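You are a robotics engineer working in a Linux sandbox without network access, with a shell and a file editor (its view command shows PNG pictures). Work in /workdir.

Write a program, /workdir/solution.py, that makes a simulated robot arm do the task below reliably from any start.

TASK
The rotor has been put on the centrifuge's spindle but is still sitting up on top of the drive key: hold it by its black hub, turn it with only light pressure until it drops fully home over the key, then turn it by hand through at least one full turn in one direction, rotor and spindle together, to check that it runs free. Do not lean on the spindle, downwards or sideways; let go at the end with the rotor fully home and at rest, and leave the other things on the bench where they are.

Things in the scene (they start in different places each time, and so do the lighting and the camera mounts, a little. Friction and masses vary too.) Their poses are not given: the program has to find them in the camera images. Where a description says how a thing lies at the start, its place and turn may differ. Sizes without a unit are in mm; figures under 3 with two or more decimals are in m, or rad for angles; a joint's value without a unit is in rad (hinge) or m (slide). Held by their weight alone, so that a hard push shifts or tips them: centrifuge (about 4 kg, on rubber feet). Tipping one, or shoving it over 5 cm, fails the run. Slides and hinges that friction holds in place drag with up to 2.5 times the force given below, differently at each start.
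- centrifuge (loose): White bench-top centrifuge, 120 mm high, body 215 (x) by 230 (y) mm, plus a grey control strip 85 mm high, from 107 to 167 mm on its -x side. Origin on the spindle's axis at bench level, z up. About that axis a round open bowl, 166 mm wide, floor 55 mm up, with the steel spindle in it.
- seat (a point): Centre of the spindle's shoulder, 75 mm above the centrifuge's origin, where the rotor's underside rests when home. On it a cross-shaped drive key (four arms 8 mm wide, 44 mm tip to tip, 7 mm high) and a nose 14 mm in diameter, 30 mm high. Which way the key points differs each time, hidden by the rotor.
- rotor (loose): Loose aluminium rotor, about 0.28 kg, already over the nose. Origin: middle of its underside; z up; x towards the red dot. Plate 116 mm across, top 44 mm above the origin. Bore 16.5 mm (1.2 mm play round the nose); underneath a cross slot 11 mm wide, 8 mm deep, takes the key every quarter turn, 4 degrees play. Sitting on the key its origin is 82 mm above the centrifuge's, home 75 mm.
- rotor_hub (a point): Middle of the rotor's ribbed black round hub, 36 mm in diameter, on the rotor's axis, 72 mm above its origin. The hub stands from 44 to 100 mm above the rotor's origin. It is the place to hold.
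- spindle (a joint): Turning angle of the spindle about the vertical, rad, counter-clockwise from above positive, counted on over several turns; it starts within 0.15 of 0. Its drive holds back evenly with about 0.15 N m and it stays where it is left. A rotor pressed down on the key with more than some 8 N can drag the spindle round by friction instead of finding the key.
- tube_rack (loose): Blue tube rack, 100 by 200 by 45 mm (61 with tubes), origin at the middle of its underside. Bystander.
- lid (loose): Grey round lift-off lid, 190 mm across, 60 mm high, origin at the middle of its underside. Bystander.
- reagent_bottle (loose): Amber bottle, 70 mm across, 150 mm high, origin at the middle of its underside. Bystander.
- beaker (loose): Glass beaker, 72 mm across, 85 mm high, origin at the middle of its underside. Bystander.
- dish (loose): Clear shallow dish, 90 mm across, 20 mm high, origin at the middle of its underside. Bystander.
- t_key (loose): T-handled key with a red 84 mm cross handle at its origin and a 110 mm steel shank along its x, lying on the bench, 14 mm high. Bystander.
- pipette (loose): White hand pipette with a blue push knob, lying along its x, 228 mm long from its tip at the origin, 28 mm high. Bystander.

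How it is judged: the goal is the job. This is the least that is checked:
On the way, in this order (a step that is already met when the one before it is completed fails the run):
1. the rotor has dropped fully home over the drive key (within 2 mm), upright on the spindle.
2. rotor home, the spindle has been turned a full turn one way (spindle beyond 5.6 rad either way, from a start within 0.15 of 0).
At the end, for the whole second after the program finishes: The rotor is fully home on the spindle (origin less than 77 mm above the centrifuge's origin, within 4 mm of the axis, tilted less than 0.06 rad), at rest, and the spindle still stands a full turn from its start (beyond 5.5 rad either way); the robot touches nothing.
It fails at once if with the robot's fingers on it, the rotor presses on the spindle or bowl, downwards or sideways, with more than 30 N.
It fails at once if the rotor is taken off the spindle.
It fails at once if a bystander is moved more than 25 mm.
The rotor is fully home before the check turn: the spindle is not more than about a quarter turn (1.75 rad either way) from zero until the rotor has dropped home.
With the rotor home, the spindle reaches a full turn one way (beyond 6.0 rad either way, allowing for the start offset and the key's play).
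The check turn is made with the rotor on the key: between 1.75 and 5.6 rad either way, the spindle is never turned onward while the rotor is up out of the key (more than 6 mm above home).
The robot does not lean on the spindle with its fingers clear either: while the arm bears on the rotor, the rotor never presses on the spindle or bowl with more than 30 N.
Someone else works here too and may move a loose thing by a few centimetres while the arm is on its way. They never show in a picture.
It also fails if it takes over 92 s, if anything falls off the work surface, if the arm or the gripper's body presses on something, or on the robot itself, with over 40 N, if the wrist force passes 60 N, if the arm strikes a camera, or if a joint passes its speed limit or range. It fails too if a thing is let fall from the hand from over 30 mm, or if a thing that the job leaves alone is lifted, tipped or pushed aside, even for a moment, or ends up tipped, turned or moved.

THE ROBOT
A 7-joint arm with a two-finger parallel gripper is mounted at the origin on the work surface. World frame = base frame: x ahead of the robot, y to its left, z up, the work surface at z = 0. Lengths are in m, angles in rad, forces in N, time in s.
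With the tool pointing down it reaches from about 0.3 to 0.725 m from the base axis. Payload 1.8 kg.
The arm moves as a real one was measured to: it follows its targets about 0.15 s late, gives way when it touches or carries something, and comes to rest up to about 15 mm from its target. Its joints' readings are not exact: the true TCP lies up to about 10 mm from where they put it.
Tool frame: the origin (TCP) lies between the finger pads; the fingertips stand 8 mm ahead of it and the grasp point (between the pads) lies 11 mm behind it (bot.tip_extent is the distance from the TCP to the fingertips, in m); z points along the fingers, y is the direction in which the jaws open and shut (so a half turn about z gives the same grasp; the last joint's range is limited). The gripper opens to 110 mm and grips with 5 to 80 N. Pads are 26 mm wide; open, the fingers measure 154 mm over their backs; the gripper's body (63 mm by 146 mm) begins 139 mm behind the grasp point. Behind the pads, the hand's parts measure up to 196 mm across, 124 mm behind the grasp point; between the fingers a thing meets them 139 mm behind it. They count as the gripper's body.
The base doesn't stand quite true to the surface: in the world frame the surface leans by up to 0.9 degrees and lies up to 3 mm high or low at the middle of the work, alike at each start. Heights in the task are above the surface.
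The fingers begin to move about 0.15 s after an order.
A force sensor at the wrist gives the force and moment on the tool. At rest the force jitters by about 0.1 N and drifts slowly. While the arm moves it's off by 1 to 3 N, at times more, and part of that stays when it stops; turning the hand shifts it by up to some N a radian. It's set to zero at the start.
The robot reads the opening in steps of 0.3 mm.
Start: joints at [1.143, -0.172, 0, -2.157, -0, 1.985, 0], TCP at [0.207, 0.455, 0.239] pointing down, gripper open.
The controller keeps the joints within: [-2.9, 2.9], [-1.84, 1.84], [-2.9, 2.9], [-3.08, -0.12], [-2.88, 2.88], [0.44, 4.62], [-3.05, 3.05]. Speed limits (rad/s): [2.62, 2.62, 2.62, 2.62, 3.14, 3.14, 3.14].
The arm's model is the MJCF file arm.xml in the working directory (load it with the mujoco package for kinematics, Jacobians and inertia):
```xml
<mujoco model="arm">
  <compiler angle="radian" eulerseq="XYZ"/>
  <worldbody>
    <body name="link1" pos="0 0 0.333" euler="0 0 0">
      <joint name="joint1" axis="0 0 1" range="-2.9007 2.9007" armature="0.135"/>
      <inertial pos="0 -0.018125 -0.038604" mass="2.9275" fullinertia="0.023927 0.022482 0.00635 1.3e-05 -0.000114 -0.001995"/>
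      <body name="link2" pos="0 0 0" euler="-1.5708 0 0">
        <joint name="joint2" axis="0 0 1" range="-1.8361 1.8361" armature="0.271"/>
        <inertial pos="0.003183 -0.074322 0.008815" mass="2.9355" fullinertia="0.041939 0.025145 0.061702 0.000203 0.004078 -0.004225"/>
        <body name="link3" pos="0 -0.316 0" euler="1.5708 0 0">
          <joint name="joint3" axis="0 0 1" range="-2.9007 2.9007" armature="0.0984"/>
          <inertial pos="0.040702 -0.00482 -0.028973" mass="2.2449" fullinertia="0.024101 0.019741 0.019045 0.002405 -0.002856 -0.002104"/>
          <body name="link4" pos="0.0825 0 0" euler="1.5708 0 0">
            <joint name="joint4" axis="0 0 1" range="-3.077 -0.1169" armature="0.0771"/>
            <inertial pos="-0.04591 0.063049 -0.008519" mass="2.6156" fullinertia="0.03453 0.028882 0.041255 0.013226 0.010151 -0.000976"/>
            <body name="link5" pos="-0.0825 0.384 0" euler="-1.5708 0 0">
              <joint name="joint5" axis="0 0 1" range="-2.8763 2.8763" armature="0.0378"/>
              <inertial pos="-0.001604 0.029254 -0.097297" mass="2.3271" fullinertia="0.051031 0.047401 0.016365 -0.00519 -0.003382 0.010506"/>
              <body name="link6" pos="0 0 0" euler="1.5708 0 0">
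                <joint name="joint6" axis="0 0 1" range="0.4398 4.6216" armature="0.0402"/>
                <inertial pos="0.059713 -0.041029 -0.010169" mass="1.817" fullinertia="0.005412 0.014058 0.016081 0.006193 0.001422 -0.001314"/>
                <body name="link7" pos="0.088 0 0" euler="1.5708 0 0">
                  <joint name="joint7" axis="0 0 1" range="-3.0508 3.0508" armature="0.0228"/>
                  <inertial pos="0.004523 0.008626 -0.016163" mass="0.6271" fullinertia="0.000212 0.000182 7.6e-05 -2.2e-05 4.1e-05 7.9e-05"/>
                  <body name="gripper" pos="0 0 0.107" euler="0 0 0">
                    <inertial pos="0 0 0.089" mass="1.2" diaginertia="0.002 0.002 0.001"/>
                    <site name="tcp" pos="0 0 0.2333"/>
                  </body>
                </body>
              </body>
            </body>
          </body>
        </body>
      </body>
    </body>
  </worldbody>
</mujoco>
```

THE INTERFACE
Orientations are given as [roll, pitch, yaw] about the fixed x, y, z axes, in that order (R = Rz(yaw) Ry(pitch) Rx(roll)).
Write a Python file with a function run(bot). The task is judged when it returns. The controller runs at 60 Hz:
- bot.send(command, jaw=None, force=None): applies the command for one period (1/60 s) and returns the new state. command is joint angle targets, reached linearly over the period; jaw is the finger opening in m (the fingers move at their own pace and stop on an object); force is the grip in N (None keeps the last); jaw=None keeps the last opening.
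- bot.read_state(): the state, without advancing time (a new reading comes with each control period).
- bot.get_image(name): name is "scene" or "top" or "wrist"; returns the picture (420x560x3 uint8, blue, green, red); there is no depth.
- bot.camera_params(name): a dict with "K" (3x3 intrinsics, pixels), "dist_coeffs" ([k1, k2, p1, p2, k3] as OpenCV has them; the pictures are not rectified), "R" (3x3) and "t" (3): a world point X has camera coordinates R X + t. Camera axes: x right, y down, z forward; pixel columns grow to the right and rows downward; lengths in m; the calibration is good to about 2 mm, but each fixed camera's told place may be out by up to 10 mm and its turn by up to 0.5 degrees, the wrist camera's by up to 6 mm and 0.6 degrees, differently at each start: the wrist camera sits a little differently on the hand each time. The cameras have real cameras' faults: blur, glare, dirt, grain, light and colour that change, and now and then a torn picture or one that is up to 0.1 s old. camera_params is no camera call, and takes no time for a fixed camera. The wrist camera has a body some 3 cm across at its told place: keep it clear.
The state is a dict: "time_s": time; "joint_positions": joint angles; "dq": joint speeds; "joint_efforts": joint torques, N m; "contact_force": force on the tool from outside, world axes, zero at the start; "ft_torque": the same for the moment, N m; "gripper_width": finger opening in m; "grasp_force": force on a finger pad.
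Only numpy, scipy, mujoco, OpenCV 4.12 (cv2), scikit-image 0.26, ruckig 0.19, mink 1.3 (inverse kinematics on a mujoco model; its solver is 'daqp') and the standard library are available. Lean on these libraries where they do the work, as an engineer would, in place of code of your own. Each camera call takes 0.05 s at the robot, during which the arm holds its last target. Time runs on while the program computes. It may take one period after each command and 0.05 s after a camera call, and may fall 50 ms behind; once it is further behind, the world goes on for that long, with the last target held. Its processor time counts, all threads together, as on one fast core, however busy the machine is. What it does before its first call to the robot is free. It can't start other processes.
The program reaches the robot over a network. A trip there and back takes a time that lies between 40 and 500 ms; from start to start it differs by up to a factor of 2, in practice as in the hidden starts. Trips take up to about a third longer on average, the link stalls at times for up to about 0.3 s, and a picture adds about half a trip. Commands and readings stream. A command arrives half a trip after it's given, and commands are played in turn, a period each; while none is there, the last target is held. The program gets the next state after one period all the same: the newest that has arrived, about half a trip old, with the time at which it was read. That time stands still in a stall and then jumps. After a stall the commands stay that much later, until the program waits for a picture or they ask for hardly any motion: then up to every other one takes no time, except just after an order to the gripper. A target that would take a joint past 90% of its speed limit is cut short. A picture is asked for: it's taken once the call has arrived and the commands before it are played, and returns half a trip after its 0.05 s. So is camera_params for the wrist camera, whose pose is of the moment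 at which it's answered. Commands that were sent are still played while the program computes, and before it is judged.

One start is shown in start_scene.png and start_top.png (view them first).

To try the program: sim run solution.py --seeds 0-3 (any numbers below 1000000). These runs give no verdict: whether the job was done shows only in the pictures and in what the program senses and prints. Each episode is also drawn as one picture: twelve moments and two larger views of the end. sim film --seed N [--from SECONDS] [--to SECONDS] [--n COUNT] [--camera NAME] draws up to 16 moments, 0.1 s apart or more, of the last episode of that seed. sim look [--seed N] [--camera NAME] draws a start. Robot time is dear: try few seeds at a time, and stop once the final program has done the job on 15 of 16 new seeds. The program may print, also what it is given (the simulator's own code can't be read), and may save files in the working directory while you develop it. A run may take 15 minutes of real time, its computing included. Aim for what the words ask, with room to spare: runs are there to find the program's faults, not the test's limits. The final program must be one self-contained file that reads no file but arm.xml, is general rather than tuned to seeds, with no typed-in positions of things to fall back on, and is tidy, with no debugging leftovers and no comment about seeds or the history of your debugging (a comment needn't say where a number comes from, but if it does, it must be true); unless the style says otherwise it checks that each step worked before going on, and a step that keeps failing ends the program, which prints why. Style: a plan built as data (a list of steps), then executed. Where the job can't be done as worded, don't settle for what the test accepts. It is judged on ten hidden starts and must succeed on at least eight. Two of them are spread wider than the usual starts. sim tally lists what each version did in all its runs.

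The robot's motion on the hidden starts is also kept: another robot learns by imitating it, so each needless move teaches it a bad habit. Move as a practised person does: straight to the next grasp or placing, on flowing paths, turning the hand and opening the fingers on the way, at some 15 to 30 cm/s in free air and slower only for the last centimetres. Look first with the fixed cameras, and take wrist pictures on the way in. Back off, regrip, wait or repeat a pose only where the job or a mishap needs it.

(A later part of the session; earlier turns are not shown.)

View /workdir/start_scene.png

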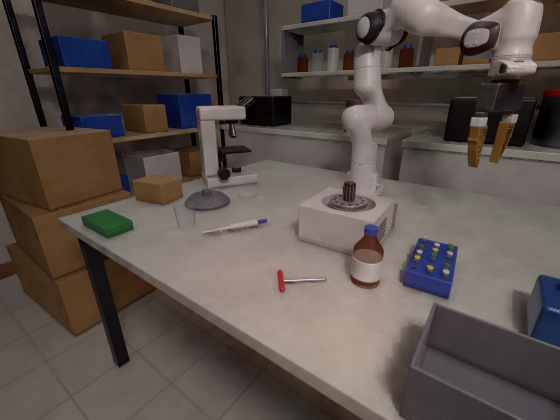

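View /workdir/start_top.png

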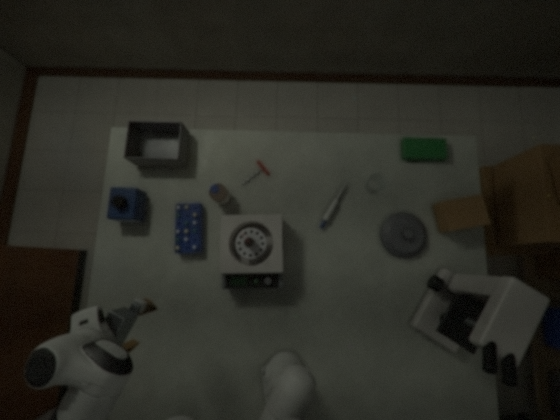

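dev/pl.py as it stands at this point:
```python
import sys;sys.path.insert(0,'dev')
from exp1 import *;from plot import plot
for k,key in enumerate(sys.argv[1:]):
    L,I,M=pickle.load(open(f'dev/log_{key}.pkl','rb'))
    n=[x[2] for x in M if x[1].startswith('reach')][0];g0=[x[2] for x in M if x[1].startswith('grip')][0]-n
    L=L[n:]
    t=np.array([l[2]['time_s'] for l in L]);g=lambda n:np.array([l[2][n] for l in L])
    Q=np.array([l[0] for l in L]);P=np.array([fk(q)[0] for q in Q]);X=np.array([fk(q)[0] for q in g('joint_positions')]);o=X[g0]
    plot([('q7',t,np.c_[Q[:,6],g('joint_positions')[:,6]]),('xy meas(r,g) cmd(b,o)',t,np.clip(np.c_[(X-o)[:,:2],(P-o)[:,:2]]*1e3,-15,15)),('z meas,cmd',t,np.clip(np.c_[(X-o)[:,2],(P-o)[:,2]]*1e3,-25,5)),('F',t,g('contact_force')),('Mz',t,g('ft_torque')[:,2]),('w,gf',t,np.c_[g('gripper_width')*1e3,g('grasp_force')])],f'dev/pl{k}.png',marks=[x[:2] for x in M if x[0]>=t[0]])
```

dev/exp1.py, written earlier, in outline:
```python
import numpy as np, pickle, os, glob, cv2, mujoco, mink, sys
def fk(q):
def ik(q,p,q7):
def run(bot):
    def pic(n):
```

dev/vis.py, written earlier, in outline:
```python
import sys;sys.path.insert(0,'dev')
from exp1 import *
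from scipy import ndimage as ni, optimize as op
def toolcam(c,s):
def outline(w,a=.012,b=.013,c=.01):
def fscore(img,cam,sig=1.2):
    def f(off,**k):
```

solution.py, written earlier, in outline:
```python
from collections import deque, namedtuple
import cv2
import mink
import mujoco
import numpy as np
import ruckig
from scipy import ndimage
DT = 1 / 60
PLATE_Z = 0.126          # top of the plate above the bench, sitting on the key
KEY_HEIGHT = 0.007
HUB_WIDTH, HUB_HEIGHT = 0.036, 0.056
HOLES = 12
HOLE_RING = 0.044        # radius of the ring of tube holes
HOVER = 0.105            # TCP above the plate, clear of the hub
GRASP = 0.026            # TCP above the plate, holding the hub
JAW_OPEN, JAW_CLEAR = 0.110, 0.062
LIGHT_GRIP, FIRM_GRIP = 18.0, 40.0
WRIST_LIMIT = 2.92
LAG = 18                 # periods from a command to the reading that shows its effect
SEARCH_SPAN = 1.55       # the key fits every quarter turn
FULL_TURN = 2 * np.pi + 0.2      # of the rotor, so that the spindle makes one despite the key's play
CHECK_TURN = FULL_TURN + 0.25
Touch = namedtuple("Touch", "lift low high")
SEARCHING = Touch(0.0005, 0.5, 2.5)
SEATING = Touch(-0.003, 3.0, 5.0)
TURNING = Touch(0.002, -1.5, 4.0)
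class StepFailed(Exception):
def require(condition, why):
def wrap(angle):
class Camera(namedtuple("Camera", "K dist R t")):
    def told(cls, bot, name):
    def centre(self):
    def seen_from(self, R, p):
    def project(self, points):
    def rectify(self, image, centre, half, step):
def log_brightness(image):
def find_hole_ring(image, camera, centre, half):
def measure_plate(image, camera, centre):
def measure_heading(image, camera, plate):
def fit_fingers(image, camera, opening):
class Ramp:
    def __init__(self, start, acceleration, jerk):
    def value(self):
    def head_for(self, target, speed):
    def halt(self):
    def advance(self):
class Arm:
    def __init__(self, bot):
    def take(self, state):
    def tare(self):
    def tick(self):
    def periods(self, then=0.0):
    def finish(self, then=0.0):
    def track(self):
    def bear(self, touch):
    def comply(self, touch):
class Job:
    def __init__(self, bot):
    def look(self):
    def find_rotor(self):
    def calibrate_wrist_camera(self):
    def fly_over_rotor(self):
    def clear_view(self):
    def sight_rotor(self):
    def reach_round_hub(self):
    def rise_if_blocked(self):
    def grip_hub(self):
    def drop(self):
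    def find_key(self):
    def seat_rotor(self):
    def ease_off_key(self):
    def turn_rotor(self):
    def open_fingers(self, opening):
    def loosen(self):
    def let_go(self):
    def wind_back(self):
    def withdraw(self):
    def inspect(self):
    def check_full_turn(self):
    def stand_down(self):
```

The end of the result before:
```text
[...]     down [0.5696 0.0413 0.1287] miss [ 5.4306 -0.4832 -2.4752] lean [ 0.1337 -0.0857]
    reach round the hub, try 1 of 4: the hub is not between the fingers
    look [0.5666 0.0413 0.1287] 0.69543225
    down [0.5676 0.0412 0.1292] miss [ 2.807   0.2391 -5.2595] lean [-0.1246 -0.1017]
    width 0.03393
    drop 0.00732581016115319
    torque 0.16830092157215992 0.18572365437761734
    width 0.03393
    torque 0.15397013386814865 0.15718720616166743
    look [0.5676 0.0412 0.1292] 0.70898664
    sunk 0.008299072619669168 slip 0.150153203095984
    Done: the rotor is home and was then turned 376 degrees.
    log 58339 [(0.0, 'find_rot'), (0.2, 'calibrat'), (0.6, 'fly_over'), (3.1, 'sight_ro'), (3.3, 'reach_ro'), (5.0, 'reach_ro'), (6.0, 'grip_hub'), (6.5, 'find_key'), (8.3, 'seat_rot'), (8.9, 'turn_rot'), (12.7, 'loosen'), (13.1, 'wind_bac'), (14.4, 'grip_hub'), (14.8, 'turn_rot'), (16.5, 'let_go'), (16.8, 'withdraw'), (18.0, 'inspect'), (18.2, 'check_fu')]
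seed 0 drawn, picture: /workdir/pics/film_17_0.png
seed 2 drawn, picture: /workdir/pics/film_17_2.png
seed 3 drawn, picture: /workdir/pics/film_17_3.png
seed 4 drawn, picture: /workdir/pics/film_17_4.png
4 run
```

```bash
cd /workdir; python dev/pl.py 48164 58339
```

View /workdir/dev/pl0.png

View /workdir/dev/pl1.png

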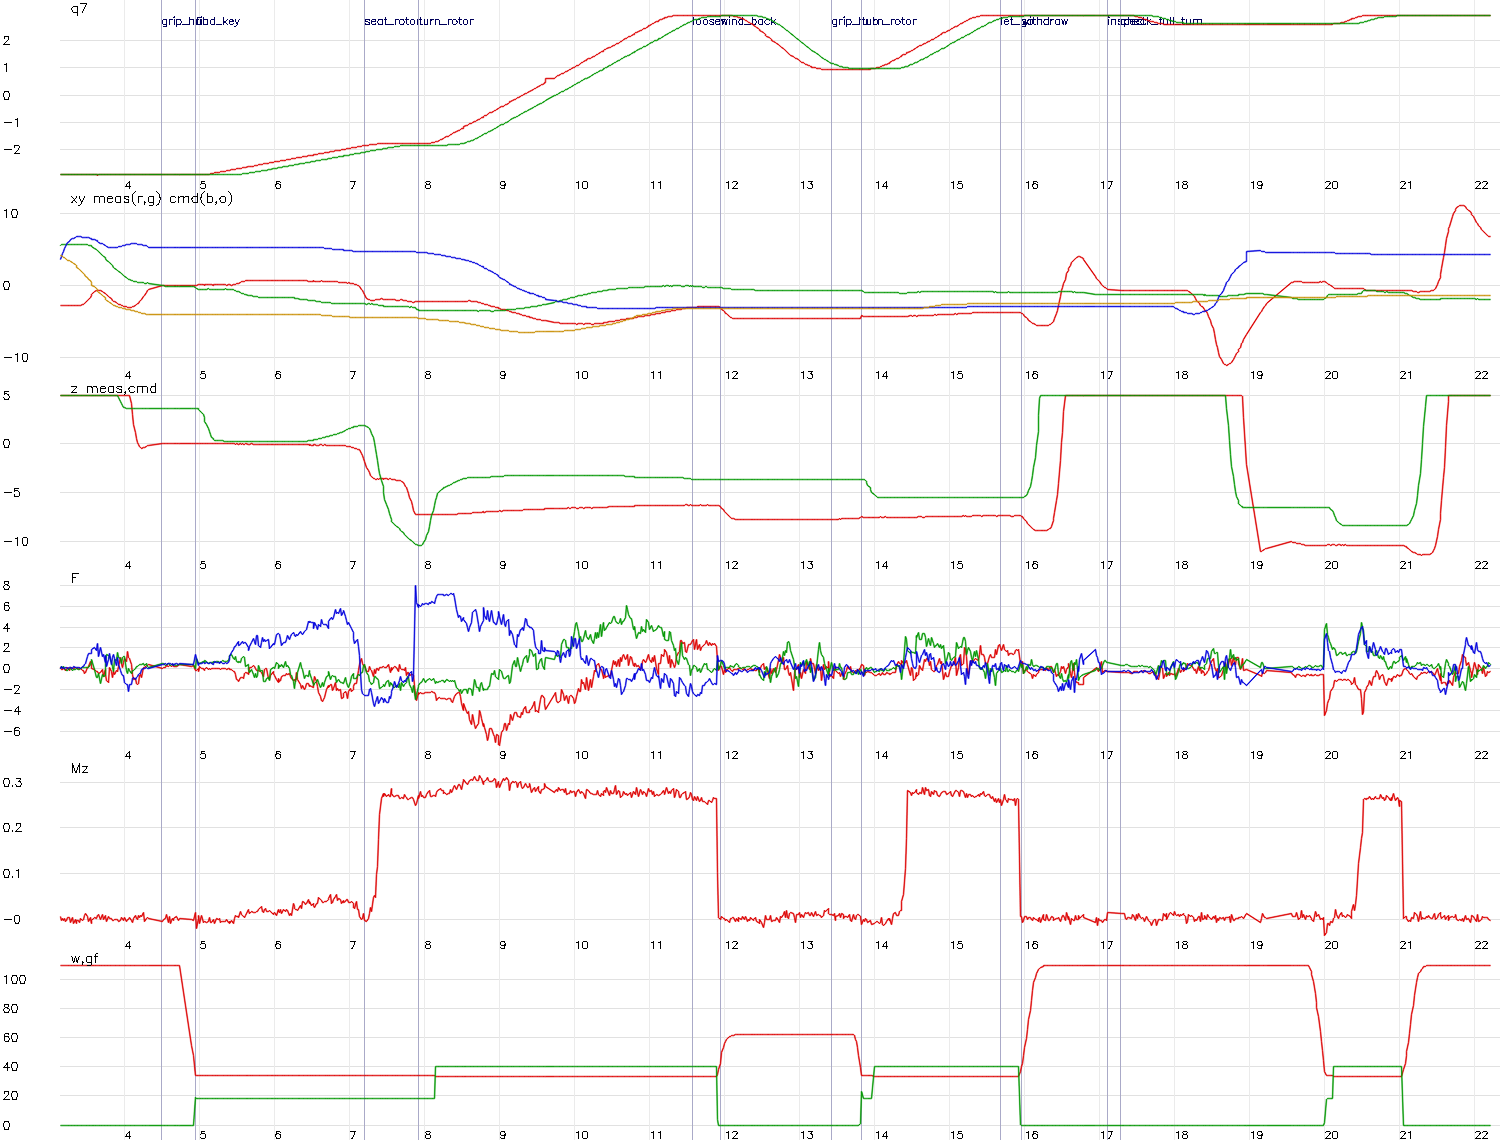

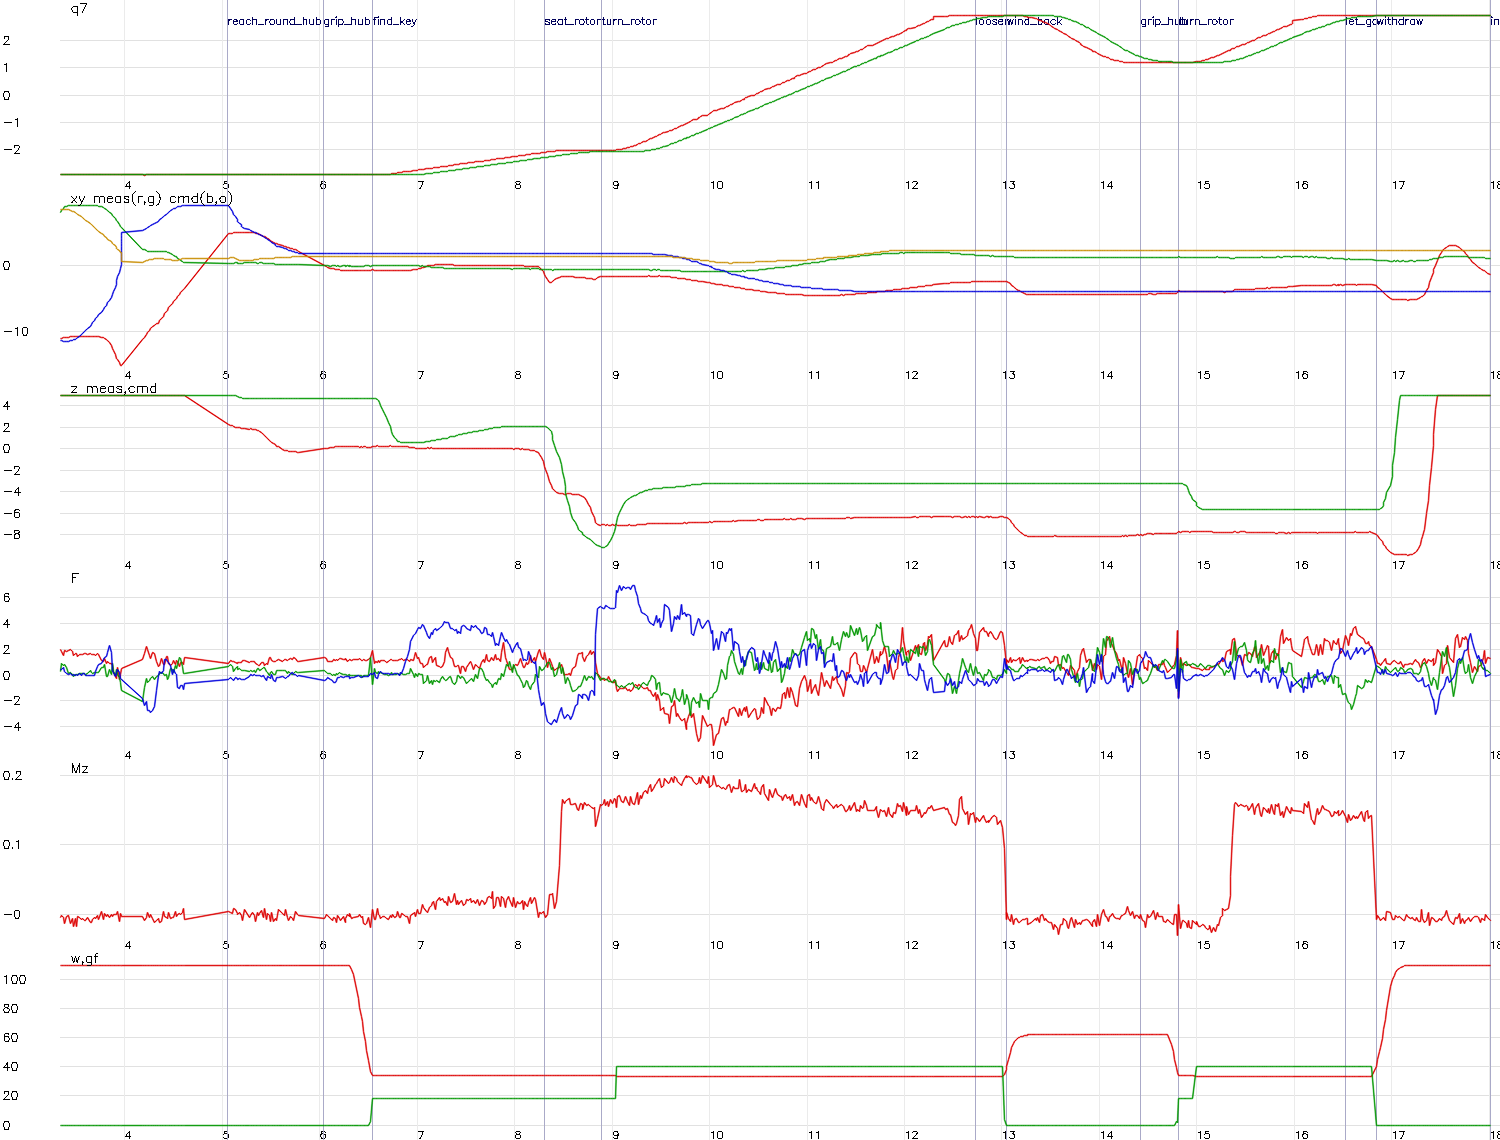

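```bash
cd /workdir; cat > dev/sh.py <<'E'
import sys;sys.path.insert(0,'dev')
from exp1 import *
np.set_printoptions(precision=1,suppress=True,linewidth=200)
for f in sorted(glob.glob('dev/log_*')):
    L,I,M=pickle.load(open(f,'rb'))
    k=[i for i,x in enumerate(M) if x[1].startswith('reach')][0];a,b=M[k][2],M[k+1][2]
    P=np.array([fk(l[0])[0] for l in L]);X=np.array([fk(l[2]['joint_positions'])[0] for l in L])
    i=np.r_[np.arange(a,b,6),b-1,b+5];s=(P[i-18]-X[i])*1e3;u=P[b,:2]/np.linalg.norm(P[b,:2])
    print(f,P[b]*1e3,'\n rad',s[:,:2]@u,'\n tan',s[:,:2]@[-u[1],u[0]],'\n z',s[:,2])
E
python dev/sh.py
mkdir -p dev/lk; for s in $(seq 100 139); do for c in top wrist; do p=$(sim look --seed $s --camera $c | awk '{print $2}'); mv $p dev/lk/${c}_$s.png; done; done
cat > dev/t.py <<'E'
import sys;sys.path.insert(0,'dev');sys.path.insert(0,'.')
from vis import *
import solution as S
d=pickle.load(open(sorted(glob.glob('dev/p_*'))[0],'rb'))
C=lambda c:S.Camera(c['K'],c['dist_coeffs'],c['R'],c['t'])
top=C(d['top_p']);w=C(toolcam(d['wrist_p'],d['s']));T=[]
for s in range(100,140):
    im=cv2.imread(f'dev/lk/top_{s}.png');p,sc=S.find_hole_ring(im,top,[.45,0,.126],.5)
    u=top.project(p).astype(int);im2=im.copy();cv2.circle(im2,tuple(u),20,im[u[1]-30,u[0]].tolist(),-1);p2,s2=S.find_hole_ring(im2,top,[.45,0,.126],.5)
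    iw=cv2.imread(f'dev/lk/wrist_{s}.png');o,f=S.fit_fingers(iw,w,.1104)
    print(s,p[:2],'%.2f %.2f'%(sc,s2),o*1e3,'%.2f'%f,int(iw.mean()))
    T.append(cv2.resize(im[u[1]-40:u[1]+40,u[0]-40:u[0]+40],(160,160)))
cv2.imwrite('dev/a.png',np.vstack([np.hstack(T[i:i+10]) for i in range(0,40,10)]))
E
python dev/t.py
```

View /workdir/dev/a.png

```text
dev/log_13998.pkl [524.9 188.1 154.1] 
 rad [2.4 2.4 2.4 2.4 3.5 5.6 7.  7.2 6.9 6.5 6.4 5.9 5.3 3.5] 
 tan [-1.1 -1.1 -1.1 -1.1 -1.4 -1.6 -1.5 -1.4 -1.3 -1.3 -1.3 -1.3 -1.3 -1.3] 
 z [4.7 4.7 4.7 4.7 4.4 3.6 4.1 6.7 8.1 9.7 8.  5.9 4.9 4.4]
dev/log_22597.pkl [627.1 108.9 153.3] 
 rad [-2.9 -1.7 -1.6 -1.4 -1.7 -0.5  4.3  6.4  6.1  5.8  6.   6.2  6.4  6.2  6.3  6.1] 
 tan [ 1.4 -0.3 -0.3 -0.3  0.2  0.1  1.5  1.8  1.9  1.6  1.4  1.4  1.   0.8  0.7  0.6] 
 z [5.2 4.6 4.6 4.7 4.8 3.1 6.  6.7 7.7 7.6 7.2 6.8 5.4 5.  4.6 4.3]
dev/log_48164.pkl [437.7   4.8 155.1] 
 rad [5.8 6.4 6.4 6.3 7.3 7.3 7.8 8.6 8.9 8.6 8.  7.3 6.2 5.8] 
 tan [-0.2 -1.6 -1.6 -1.6 -2.  -2.1 -2.1 -2.1 -2.4 -2.8 -3.2 -3.6 -3.7 -3.4] 
 z [ 4.4  4.4  4.4  4.3  4.   5.2  8.  11.  12.6 11.3  8.   4.8  3.8  3.7]
dev/log_5333.pkl [444.3 132.4 154.6] 
 rad [7.4 7.4 7.4 7.3 8.4 7.8 7.4 7.9 8.1 8.  7.9 7.5 6.5 4.7] 
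 tan [-1.3 -1.4 -1.4 -1.3 -2.2 -2.6 -2.3 -2.4 -2.5 -2.7 -2.8 -3.  -3.1 -3.2] 
 z [3.8 3.8 3.8 3.8 2.9 0.1 0.8 2.6 5.4 4.4 4.3 4.7 4.5 4.1]
dev/log_58339.pkl [579.4  41.7 155. ] 
 rad [-1.4 -0.6 -0.6 -0.6 -0.7  0.9  4.8  7.7  9.7  7.9 10.  10.8 10.6 10.2 10.2  3. ] 
 tan [ 1.9 -0.7 -0.6 -0.6 -0.6 -0.6 -0.7 -1.2 -2.7 -0.2 -1.2 -1.9 -1.3 -0.1 -0.1  0.3] 
 z [  5.6   5.1   5.1   5.1   4.3   2.5  -1.5  -8.3 -22.1   3.2  -5.2  -9.5  -5.7  -0.3  -0.3   3.1]
100 [0.6  0.16] 0.79 0.46 [-3.5 -1.1 -1.4] 0.73 99
101 [0.45 0.2 ] 0.75 0.37 [-1.5  0.2 -4.1] 0.68 89
102 [0.55 0.12] 0.71 0.41 [ 3.1 -1.1  2.7] 0.71 51
103 [0.56 0.03] 0.79 0.41 [-2.2  2.2 -0.9] 0.80 127
104 [0.46 0.01] 0.75 0.50 [-2.2 -1.8 -2.7] 0.81 67
105 [0.56 0.02] 0.74 0.48 [ 2.   4.7 -2. ] 0.72 138
106 [0.6  0.08] 0.71 0.47 [ 0.9 -0.7 -2.9] 0.76 107
107 [0.66 0.21] 0.78 0.46 [1.1 0.7 1.1] 0.89 48
108 [ 0.45 -0.02] 0.73 0.45 [-3.5 -1.3  2.2] 0.83 52
109 [0.44 0.18] 0.73 0.41 [ 2.2  5.1 -2. ] 0.73 61
110 [ 0.46 -0.01] 0.75 0.49 [-2.5 -0.7 -3.7] 0.82 47
111 [ 0.51 -0.02] 0.75 0.45 [-0.7  0.5 -2.3] 0.69 130
112 [0.6  0.05] 0.76 0.46 [ 1.8  2.9 -3.1] 0.79 46
113 [ 0.61 -0.02] 0.77 0.44 [ 5.8  0.7 -1.8] 0.86 67
114 [0.47 0.03] 0.76 0.46 [-1.1 -0.5  2. ] 0.79 72
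115 [0.54 0.08] 0.73 0.47 [ 3.5 -1.3  5.2] 0.75 123
116 [0.45 0.13] 0.73 0.47 [ 5.8 -4.   0.2] 0.79 91
117 [0.47 0.08] 0.78 0.47 [ 3.1 -0.2  3.6] 0.80 43
118 [0.61 0.07] 0.79 0.50 [ 0.5 -2.7  1.5] 0.70 112
119 [0.54 0.07] 0.73 0.48 [-6.   0.7 -3.5] 0.76 94
120 [0.42 0.16] 0.76 0.42 [ 1.8 -3.8  0.6] 0.72 188
121 [0.6  0.14] 0.78 0.45 [ 4.2  3.1 -3.1] 0.74 114
122 [0.49 0.06] 0.71 0.46 [-1.3 -0.2  2.8] 0.71 59
123 [0.51 0.11] 0.73 0.48 [ 0.  -1.3 -2.9] 0.74 102
124 [0.64 0.09] 0.78 0.45 [-2.3 -0.2  1.4] 0.78 123
125 [0.56 0.11] 0.77 0.47 [ 0.5  1.1 -1.7] 0.78 73
126 [0.43 0.18] 0.74 0.50 [ 0.  -2.  -0.9] 0.77 119
127 [0.44 0.06] 0.74 0.46 [-0.9 -2.9  1.6] 0.89 42
128 [0.48 0.13] 0.71 0.44 [ 4.5  2.4 -1.2] 0.75 125
129 [0.65 0.12] 0.73 0.41 [-2.  -3.3  0.5] 0.78 59
130 [0.61 0.09] 0.74 0.44 [-2.   4.9 -0.6] 0.84 59
131 [0.5  0.15] 0.77 0.44 [ 3.6 -2.7  0.4] 0.87 63
132 [0.48 0.06] 0.76 0.45 [ 0.5  1.3 -2.5] 0.74 113
133 [ 0.49 -0.03] 0.68 0.42 [ 4.7 -0.9 -2.7] 0.89 36
134 [0.45 0.07] 0.76 0.46 [ 3.8 -4.9  0.7] 0.61 153
135 [ 0.52 -0.02] 0.76 0.48 [-1.1 -2.7  5.3] 0.78 93
136 [ 0.46 -0.03] 0.77 0.45 [ 2.2 -5.8  1.6] 0.85 119
137 [0.45 0.16] 0.70 0.48 [ 6.5  1.5 -0.1] 0.72 70
138 [0.51 0.16] 0.72 0.46 [ 2.9 -8.3 -1.3] 0.81 43
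139 [0.59 0.08] 0.77 0.40 [-2.3 -1.5 -3.9] 0.83 60
```

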